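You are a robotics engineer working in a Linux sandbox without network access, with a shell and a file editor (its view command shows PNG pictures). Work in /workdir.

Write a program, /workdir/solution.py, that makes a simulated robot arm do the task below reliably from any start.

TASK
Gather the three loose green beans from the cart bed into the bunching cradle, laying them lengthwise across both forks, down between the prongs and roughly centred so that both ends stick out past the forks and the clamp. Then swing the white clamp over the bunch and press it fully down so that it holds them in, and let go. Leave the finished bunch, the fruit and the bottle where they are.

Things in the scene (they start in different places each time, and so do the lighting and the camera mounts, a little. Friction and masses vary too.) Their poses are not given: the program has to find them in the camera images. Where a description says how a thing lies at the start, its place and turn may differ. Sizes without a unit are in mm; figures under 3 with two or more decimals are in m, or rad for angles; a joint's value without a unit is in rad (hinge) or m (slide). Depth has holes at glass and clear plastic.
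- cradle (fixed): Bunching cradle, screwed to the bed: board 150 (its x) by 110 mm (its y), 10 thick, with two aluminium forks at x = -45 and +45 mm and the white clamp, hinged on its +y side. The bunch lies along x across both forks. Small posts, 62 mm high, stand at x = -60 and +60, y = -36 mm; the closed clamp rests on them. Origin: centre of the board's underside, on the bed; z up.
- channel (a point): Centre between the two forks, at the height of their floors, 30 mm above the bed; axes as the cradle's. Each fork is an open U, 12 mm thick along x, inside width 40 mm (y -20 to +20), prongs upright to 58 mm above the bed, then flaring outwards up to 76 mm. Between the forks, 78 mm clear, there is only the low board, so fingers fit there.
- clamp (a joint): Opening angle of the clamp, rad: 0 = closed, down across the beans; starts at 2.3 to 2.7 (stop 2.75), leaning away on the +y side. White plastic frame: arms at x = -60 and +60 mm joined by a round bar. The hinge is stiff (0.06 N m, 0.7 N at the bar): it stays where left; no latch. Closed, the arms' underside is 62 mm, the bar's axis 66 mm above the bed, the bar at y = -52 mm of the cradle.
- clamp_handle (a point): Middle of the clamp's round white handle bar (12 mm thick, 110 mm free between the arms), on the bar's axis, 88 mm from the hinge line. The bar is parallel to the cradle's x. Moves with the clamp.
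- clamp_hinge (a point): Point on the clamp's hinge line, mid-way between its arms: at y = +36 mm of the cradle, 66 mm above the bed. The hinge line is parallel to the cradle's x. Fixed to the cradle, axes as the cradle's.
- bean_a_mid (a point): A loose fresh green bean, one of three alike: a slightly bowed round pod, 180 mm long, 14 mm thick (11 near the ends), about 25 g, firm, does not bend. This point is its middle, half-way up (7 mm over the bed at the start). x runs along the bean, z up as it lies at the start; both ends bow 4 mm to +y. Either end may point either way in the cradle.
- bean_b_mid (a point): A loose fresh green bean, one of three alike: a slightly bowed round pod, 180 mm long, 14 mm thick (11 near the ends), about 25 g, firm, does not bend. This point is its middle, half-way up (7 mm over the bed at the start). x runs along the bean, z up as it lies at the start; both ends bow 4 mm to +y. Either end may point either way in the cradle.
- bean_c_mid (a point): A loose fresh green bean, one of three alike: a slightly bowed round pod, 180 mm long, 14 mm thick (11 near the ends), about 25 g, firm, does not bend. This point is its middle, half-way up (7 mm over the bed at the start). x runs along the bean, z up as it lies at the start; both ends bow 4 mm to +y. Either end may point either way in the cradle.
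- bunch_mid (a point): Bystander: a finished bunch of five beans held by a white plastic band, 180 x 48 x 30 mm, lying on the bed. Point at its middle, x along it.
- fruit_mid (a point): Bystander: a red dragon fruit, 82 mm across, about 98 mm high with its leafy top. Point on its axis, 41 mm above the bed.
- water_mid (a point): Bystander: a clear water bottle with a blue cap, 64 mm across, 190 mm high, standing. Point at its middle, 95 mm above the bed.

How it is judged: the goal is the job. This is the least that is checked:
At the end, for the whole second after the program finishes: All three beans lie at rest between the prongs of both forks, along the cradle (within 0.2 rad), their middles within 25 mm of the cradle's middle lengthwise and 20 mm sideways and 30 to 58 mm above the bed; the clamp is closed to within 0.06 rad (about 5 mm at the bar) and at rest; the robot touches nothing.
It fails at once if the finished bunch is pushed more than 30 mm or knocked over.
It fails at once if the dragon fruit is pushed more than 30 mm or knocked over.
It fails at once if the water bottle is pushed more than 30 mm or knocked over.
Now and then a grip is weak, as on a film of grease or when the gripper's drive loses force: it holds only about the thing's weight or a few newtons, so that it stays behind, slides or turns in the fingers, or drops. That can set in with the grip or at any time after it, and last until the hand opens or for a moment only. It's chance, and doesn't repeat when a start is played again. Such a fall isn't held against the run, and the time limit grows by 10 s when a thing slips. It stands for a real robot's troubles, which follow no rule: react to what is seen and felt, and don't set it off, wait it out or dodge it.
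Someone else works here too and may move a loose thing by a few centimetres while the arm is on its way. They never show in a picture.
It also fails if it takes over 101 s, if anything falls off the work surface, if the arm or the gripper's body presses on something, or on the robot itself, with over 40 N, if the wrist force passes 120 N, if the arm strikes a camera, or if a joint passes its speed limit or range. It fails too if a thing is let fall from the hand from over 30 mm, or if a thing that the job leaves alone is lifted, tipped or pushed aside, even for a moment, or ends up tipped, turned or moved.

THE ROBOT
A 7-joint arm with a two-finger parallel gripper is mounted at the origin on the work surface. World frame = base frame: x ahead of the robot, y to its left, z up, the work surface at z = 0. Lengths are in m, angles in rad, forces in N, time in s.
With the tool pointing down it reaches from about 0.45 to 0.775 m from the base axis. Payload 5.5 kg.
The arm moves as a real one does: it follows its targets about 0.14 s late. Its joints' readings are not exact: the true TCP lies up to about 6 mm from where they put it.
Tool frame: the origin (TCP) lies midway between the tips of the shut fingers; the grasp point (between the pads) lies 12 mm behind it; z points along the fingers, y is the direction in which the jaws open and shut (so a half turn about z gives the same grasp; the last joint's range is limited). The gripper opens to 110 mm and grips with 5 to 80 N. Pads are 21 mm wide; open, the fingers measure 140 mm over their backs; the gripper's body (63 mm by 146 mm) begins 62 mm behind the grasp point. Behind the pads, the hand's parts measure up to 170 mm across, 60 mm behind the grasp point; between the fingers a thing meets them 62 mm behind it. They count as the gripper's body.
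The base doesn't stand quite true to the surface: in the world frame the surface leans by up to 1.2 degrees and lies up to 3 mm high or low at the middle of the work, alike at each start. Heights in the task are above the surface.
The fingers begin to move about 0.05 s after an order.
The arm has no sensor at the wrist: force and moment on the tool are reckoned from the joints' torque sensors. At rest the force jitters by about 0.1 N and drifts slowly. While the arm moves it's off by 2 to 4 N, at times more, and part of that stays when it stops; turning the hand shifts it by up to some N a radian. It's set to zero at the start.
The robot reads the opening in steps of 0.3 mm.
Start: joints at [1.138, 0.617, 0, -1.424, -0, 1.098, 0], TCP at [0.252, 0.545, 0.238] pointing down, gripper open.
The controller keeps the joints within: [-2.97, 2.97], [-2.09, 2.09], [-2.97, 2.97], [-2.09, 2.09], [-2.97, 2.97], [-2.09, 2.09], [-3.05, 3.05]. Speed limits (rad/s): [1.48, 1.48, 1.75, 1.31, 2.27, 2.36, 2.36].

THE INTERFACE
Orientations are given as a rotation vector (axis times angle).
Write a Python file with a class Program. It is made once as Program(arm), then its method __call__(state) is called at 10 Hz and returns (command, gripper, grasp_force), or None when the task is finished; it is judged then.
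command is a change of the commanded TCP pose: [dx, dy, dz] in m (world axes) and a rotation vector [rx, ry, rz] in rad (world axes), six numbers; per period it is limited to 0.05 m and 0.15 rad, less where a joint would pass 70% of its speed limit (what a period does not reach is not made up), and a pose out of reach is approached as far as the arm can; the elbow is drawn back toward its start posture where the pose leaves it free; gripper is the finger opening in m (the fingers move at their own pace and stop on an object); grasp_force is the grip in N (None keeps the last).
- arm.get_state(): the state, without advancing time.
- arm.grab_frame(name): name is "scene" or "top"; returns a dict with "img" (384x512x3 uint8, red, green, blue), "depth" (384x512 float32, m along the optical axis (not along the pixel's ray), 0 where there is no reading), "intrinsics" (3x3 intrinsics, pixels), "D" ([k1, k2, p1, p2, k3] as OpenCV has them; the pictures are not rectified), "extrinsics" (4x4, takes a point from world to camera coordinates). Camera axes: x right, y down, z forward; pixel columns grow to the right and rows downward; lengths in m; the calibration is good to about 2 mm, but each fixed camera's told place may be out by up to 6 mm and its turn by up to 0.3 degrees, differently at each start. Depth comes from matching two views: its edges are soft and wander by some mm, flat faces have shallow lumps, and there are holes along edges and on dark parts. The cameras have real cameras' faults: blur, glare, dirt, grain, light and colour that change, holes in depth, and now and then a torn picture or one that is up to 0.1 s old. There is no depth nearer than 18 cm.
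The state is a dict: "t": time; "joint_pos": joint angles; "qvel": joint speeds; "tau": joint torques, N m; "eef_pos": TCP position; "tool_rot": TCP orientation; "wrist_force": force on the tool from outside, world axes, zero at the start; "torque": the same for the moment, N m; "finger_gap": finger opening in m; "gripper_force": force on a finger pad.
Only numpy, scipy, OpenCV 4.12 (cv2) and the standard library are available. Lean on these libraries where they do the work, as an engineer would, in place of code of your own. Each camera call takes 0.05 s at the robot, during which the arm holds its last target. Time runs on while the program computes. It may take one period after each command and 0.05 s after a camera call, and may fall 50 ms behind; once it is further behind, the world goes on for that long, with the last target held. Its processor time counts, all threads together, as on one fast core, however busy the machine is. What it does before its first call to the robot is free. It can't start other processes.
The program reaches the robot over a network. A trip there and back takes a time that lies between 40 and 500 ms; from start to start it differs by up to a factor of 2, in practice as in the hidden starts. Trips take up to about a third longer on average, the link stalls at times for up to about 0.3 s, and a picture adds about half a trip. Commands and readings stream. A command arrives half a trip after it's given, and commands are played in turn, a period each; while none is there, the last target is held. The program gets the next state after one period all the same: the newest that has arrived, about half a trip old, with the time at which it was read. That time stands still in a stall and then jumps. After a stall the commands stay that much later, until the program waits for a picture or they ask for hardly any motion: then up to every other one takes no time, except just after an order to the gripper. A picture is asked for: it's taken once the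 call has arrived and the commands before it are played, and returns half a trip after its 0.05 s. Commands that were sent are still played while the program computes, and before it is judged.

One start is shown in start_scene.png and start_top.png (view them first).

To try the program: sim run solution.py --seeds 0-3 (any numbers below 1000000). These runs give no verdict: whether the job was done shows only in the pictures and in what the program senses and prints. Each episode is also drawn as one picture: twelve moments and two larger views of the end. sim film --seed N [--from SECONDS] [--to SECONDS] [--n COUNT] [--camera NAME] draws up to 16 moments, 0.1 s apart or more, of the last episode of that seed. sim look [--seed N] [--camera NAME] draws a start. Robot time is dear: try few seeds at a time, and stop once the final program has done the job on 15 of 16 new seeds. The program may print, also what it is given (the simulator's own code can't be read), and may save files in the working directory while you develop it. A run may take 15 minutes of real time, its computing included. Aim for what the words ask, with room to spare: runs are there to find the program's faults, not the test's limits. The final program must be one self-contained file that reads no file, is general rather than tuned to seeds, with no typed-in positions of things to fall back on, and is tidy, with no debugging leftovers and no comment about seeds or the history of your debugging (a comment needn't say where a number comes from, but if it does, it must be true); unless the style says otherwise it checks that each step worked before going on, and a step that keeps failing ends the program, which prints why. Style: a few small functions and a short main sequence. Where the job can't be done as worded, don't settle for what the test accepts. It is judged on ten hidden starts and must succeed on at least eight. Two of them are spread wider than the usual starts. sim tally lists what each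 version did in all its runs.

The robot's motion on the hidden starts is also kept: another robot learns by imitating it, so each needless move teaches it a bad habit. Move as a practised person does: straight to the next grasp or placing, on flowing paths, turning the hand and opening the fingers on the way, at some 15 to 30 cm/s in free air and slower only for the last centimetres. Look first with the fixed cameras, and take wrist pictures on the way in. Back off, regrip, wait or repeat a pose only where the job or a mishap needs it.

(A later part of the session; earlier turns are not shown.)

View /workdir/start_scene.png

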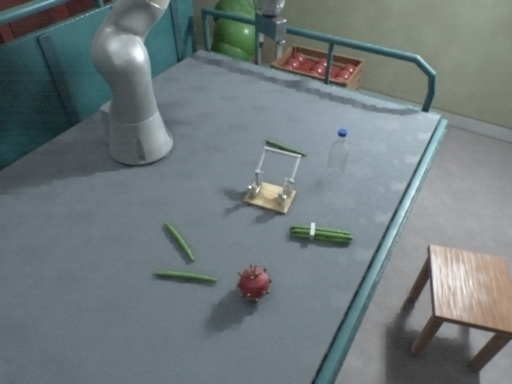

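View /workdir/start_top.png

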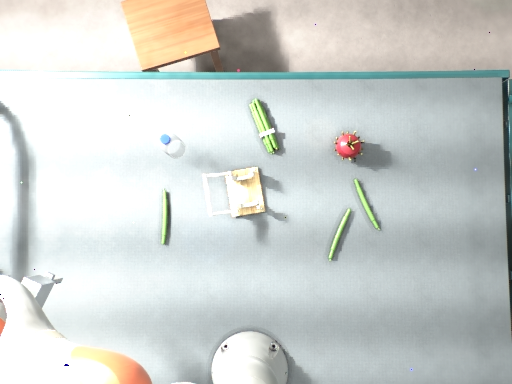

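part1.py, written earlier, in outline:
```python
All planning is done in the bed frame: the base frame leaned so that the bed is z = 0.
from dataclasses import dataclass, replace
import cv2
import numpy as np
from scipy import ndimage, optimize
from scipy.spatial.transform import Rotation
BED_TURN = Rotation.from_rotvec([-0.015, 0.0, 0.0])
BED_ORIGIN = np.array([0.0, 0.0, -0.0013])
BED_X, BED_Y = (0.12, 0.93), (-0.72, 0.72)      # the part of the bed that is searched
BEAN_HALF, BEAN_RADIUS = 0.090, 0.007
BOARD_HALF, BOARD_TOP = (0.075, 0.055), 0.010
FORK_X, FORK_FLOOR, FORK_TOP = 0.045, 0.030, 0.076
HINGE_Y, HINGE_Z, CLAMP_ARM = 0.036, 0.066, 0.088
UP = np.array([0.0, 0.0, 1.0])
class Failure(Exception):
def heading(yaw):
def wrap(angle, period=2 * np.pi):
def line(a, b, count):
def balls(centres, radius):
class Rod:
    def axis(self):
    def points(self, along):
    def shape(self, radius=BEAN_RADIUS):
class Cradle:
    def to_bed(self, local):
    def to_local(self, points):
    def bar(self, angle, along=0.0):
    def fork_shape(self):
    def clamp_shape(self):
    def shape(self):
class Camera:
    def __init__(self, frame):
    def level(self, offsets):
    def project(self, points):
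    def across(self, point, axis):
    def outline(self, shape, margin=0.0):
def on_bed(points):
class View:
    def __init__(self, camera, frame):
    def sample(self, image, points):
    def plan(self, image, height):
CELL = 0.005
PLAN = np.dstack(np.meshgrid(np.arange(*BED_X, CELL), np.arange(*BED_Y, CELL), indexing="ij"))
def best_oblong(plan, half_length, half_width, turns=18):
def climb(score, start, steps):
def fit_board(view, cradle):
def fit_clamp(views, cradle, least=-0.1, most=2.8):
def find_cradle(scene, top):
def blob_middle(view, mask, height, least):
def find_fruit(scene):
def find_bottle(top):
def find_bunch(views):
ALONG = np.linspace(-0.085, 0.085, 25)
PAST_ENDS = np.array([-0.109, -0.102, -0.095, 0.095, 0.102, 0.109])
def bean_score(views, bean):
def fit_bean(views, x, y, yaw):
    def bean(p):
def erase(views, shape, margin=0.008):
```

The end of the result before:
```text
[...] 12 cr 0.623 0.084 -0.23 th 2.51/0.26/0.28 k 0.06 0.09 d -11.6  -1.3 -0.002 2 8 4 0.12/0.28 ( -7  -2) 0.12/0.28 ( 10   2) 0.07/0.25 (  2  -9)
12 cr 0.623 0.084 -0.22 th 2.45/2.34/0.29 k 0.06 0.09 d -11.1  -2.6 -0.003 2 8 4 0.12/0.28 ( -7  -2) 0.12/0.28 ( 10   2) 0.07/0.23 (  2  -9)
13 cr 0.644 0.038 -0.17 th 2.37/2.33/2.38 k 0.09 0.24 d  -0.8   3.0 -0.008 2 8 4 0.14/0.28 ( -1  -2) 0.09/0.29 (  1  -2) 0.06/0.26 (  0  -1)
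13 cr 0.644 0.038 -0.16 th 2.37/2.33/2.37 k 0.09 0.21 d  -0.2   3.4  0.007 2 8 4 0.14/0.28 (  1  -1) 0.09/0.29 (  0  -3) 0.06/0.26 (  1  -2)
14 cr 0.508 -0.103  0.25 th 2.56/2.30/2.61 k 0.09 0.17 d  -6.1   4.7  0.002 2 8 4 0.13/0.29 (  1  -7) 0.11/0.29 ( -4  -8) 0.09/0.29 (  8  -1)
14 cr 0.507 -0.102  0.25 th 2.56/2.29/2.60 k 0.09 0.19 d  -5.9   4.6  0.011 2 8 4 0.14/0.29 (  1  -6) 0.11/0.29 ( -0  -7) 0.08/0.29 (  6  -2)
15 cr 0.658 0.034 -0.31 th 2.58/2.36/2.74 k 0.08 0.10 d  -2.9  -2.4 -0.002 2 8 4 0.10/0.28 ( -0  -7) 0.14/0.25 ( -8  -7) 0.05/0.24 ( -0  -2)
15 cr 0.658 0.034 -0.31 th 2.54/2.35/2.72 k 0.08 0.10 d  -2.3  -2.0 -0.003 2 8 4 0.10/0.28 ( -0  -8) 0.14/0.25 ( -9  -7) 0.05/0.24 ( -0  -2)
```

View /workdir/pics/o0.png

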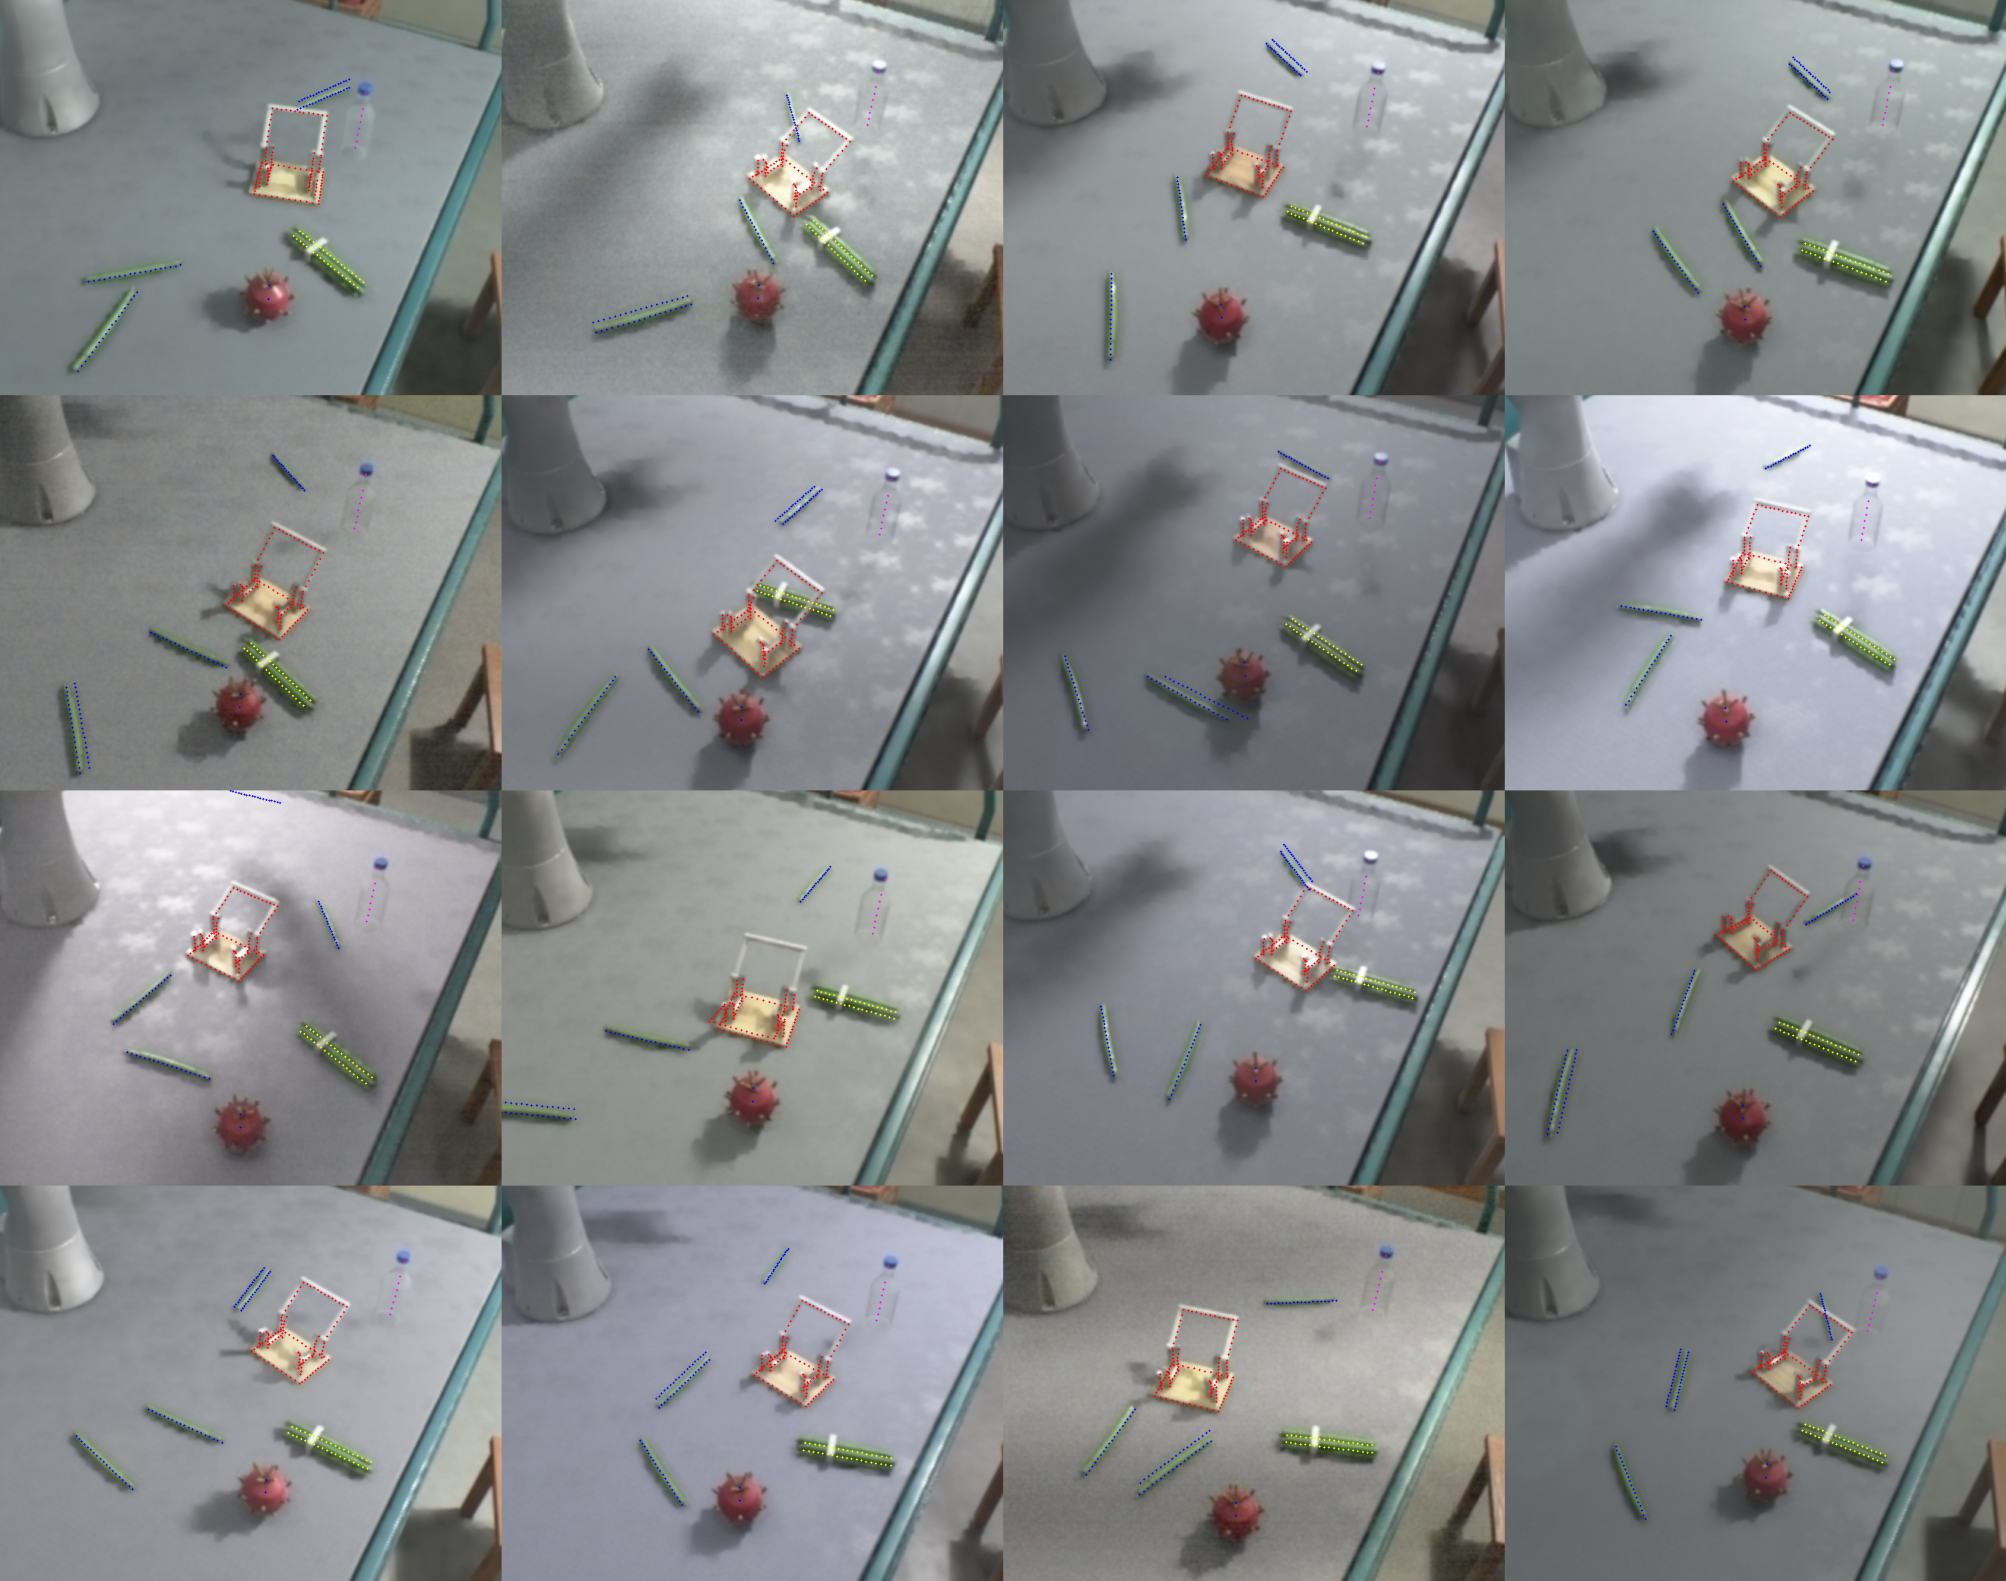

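```bash
cd /workdir; cat > off2.py <<'E'
import pickle,glob,time,sys
from part1 import *
fs=sorted(glob.glob('data/cap_*')); ims=[]
for k,fn in enumerate(fs):
  fr=pickle.load(open(fn,'rb'))[1]
  for rep in range(2):
    ct,cs=Camera(fr[2*rep]),Camera(fr[2*rep+1])
    top,sc=View(ct,fr[2*rep]),View(cs,fr[2*rep+1])
    c0,k0=fit_board(sc, Cradle(*best_oblong(sc.plan(sc.wood, BOARD_TOP), *BOARD_HALF))); c0.yaw=wrap(c0.yaw,np.pi); c1,k1=fit_board(top,c0)
    if k1<.05:c1=c0
    ang=np.arange(2.0,2.95,.01); bars=c1.bar(ang[:,None],np.linspace(-.045,.045,19)); side=.013*heading(c1.yaw+np.pi/2)
    def rid(v,im,side): return (v.sample(im,bars)-(v.sample(im,bars+side)+v.sample(im,bars-side))/2).mean(1)
    a=rid(top,np.log(top.bright+.1),side*.8); b=top.sample(cv2.GaussianBlur((top.hole|(top.height>.035)).astype(np.float32),(0,0),2),bars).mean(1)
    out=[]
    for v,c in((top,c1),(sc,c0)):
        P=c.to_local(v.camera.place+v.camera.rays*v.depth[...,None])
        m=(abs(P[...,0])<.045)&(P[...,2]>.07)&(P[...,2]<.17)&(P[...,1]>.05)&(P[...,1]<.15)&~v.hole
        q=P[m]
        if len(q):
          th=np.arctan2(q[:,2]-HINGE_Z,HINGE_Y-q[:,1]); rr=np.hypot(q[:,2]-HINGE_Z,HINGE_Y-q[:,1])
          out.append('n %3d th %.2f+-%.2f r %.0f y %.0f z %.0f'%(len(q),np.median(th),th.std(),np.median(rr)*1e3,*np.median(q,0)[1:]*1e3))
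    # radial offset of the bar in the scene picture
    th=ang[a.argmax()]; off=np.arange(-.015,.015,.0005); B=c0.bar(th,np.linspace(-.045,.045,19))[None]+off[:,None,None]*heading(c0.yaw+np.pi/2)
    s=.011*cs.across(B[30,9],heading(c0.yaw)); im=np.log(sc.bright+.1); r=(sc.sample(im,B)-(sc.sample(im,B+s)+sc.sample(im,B-s))/2).mean(1)
    print(k,'col %.2f (%.2f) raised %.2f (%.2f)'%(th,a.max(),ang[b.argmax()],b.max()),*out,'| dy %.1f (%.2f)'%(off[r.argmax()]*1e3,r.max()))
  u,v=cs.project(c0.to_bed([0,.02,.04])).astype(int)
  im=cv2.resize(fr[3]['img'][v-45:v+35,u-40:u+40,::-1],None,fx=6,fy=6,interpolation=cv2.INTER_CUBIC)
  for z in(0,.01):
    p=(cs.project(c0.to_bed(np.array([[.075,.055,z],[-.075,.055,z],[-.075,-.055,z],[.075,-.055,z]])))-[u-40,v-45]+.5)*6-.5
    cv2.polylines(im,[p.round().astype(np.int32)],True,(0,0,255),1)
  c0.clamp=th
  for p in (cs.project(np.vstack([c0.clamp_shape(),c0.fork_shape()])[:,:3])-[u-40,v-45]+.5)*6-.5: cv2.circle(im,tuple(p.round().astype(int)),2,(255,0,0),-1)
  ims.append(im)
cv2.imwrite('pics/z.png',np.vstack([np.hstack(ims[i*4:i*4+4]) for i in range(3)]))
E
OMP_NUM_THREADS=1 python3 off2.py
```

View /workdir/pics/z.png

```text
0 col 2.44 (0.55) raised 2.45 (0.88) n  34 th 2.71+-0.10 r 77 y 105 z 98 n  47 th 2.71+-0.09 r 101 y 129 z 109 | dy 8.5 (0.36)
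0 col 2.44 (0.55) raised 2.38 (0.91) n  67 th 2.70+-0.16 r 74 y 101 z 98 n  56 th 2.74+-0.08 r 101 y 129 z 106 | dy 8.5 (0.36)
1 col 2.88 (0.05) raised 2.75 (0.90) n  70 th 2.87+-0.08 r 86 y 119 z 89 n  46 th 2.87+-0.08 r 100 y 132 z 93 | dy -8.0 (0.03)
1 col 2.87 (0.05) raised 2.95 (0.89) n  61 th 2.88+-0.08 r 88 y 122 z 89 n  11 th 2.96+-0.10 r 95 y 129 z 83 | dy 14.5 (0.07)
2 col 2.41 (0.13) raised 2.33 (0.86) n  31 th 2.69+-0.10 r 72 y 99 z 97 n  58 th 2.66+-0.14 r 95 y 121 z 111 | dy 11.5 (0.23)
2 col 2.41 (0.13) raised 2.34 (0.89) n  64 th 2.67+-0.12 r 73 y 100 z 98 n  46 th 2.60+-0.14 r 95 y 116 z 116 | dy 11.5 (0.23)
3 col 2.68 (0.56) raised 2.59 (0.87) n  69 th 2.80+-0.10 r 83 y 113 z 93 n  40 th 2.74+-0.09 r 95 y 123 z 103 | dy 14.5 (0.31)
3 col 2.68 (0.67) raised 2.63 (0.88) n  77 th 2.83+-0.10 r 84 y 115 z 92 n  53 th 2.76+-0.07 r 95 y 124 z 101 | dy 14.5 (0.31)
4 col 2.37 (0.17) raised 2.36 (0.87) n  46 th 2.63+-0.09 r 74 y 99 z 102 n  47 th 2.55+-0.14 r 89 y 109 z 116 | dy 10.0 (0.32)
4 col 2.36 (0.25) raised 2.38 (0.88) n  48 th 2.62+-0.10 r 76 y 102 z 103 n  76 th 2.57+-0.16 r 90 y 111 z 115 | dy 10.5 (0.32)
5 col 2.61 (0.69) raised 2.61 (0.93) n  70 th 2.81+-0.10 r 82 y 113 z 92 n  84 th 2.75+-0.14 r 95 y 122 z 103 | dy 10.0 (0.34)
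5 col 2.61 (0.83) raised 2.58 (0.87) n  45 th 2.79+-0.10 r 81 y 112 z 94 n  68 th 2.71+-0.10 r 93 y 121 z 105 | dy 10.0 (0.31)
6 col 2.60 (0.09) raised 2.51 (0.88) n  28 th 2.70+-0.10 r 83 y 110 z 101 n  52 th 2.69+-0.12 r 95 y 121 z 107 | dy 14.5 (0.33)
6 col 2.61 (0.09) raised 2.53 (0.89) n  89 th 2.77+-0.12 r 82 y 111 z 96 n  47 th 2.68+-0.15 r 94 y 119 z 107 | dy 14.5 (0.33)
7 col 2.78 (0.75) raised 2.73 (0.86) n  70 th 2.91+-0.06 r 85 y 118 z 86 n  41 th 2.88+-0.05 r 105 y 137 z 93 | dy -12.5 (0.07)
7 col 2.78 (0.82) raised 2.74 (0.86) n  25 th 2.89+-0.06 r 86 y 120 z 87 n  14 th 2.90+-0.04 r 105 y 138 z 92 | dy -12.5 (0.07)
8 col 2.87 (0.47) raised 2.69 (0.84) n  29 th 2.96+-0.06 r 84 y 119 z 80 n  36 th 2.94+-0.04 r 106 y 140 z 88 | dy 14.5 (0.07)
8 col 2.88 (0.51) raised 2.70 (0.80) n  40 th 2.97+-0.07 r 83 y 118 z 80 n   8 th 2.94+-0.04 r 107 y 140 z 87 | dy 14.5 (0.03)
9 col 2.01 (0.00) raised 2.70 (0.84) n  46 th 2.91+-0.07 r 83 y 116 z 85 n  32 th 2.76+-0.07 r 99 y 128 z 101 | dy 13.5 (0.23)
9 col 2.00 (0.00) raised 2.69 (0.83) n  10 th 2.91+-0.08 r 83 y 117 z 85 n  56 th 2.81+-0.09 r 102 y 132 z 98 | dy 14.0 (0.23)
10 col 2.54 (0.00) raised 2.48 (0.88) n  59 th 2.80+-0.10 r 80 y 111 z 92 n  59 th 2.77+-0.12 r 94 y 123 z 100 | dy 10.0 (0.30)
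10 col 2.68 (0.05) raised 2.60 (0.88) n  66 th 2.87+-0.10 r 83 y 115 z 89 n  49 th 2.78+-0.10 r 95 y 125 z 99 | dy 14.5 (0.30)
11 col 2.66 (0.00) raised 2.47 (0.86) n  39 th 2.68+-0.12 r 82 y 109 z 102 n  38 th 2.61+-0.09 r 95 y 118 z 115 | dy 14.5 (0.24)
11 col 2.63 (0.00) raised 2.43 (0.90) n  49 th 2.68+-0.11 r 80 y 107 z 101 n  62 th 2.66+-0.15 r 94 y 117 z 110 | dy 14.5 (0.24)
12 col 2.66 (0.07) raised 2.54 (0.86) n  31 th 2.75+-0.13 r 83 y 111 z 98 n  70 th 2.69+-0.12 r 94 y 120 z 108 | dy 14.5 (0.26)
12 col 2.68 (0.04) raised 2.51 (0.89) n  51 th 2.75+-0.10 r 82 y 111 z 97 n  73 th 2.75+-0.12 r 96 y 120 z 104 | dy 14.5 (0.25)
13 col 2.37 (0.54) raised 2.32 (0.93) n  52 th 2.61+-0.12 r 73 y 98 z 102 n  62 th 2.62+-0.15 r 93 y 116 z 112 | dy 10.0 (0.25)
13 col 2.38 (0.45) raised 2.32 (0.87) n  79 th 2.68+-0.12 r 73 y 100 z 99 n  54 th 2.59+-0.14 r 91 y 112 z 114 | dy 10.0 (0.25)
14 col 2.61 (0.39) raised 2.59 (0.87) n  38 th 2.81+-0.12 r 81 y 112 z 92 n  55 th 2.85+-0.12 r 98 y 127 z 95 | dy 12.5 (0.32)
14 col 2.60 (0.43) raised 2.56 (0.88) n  57 th 2.84+-0.11 r 80 y 111 z 90 n  54 th 2.85+-0.10 r 99 y 129 z 96 | dy 12.0 (0.33)
15 col 2.73 (0.19) raised 2.65 (0.88) n  47 th 2.86+-0.10 r 85 y 117 z 90 n  60 th 2.77+-0.12 r 93 y 121 z 100 | dy 14.5 (0.30)
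15 col 2.73 (0.19) raised 2.63 (0.91) n  39 th 2.78+-0.06 r 84 y 115 z 97 n  56 th 2.76+-0.11 r 97 y 125 z 102 | dy 14.5 (0.30)
```

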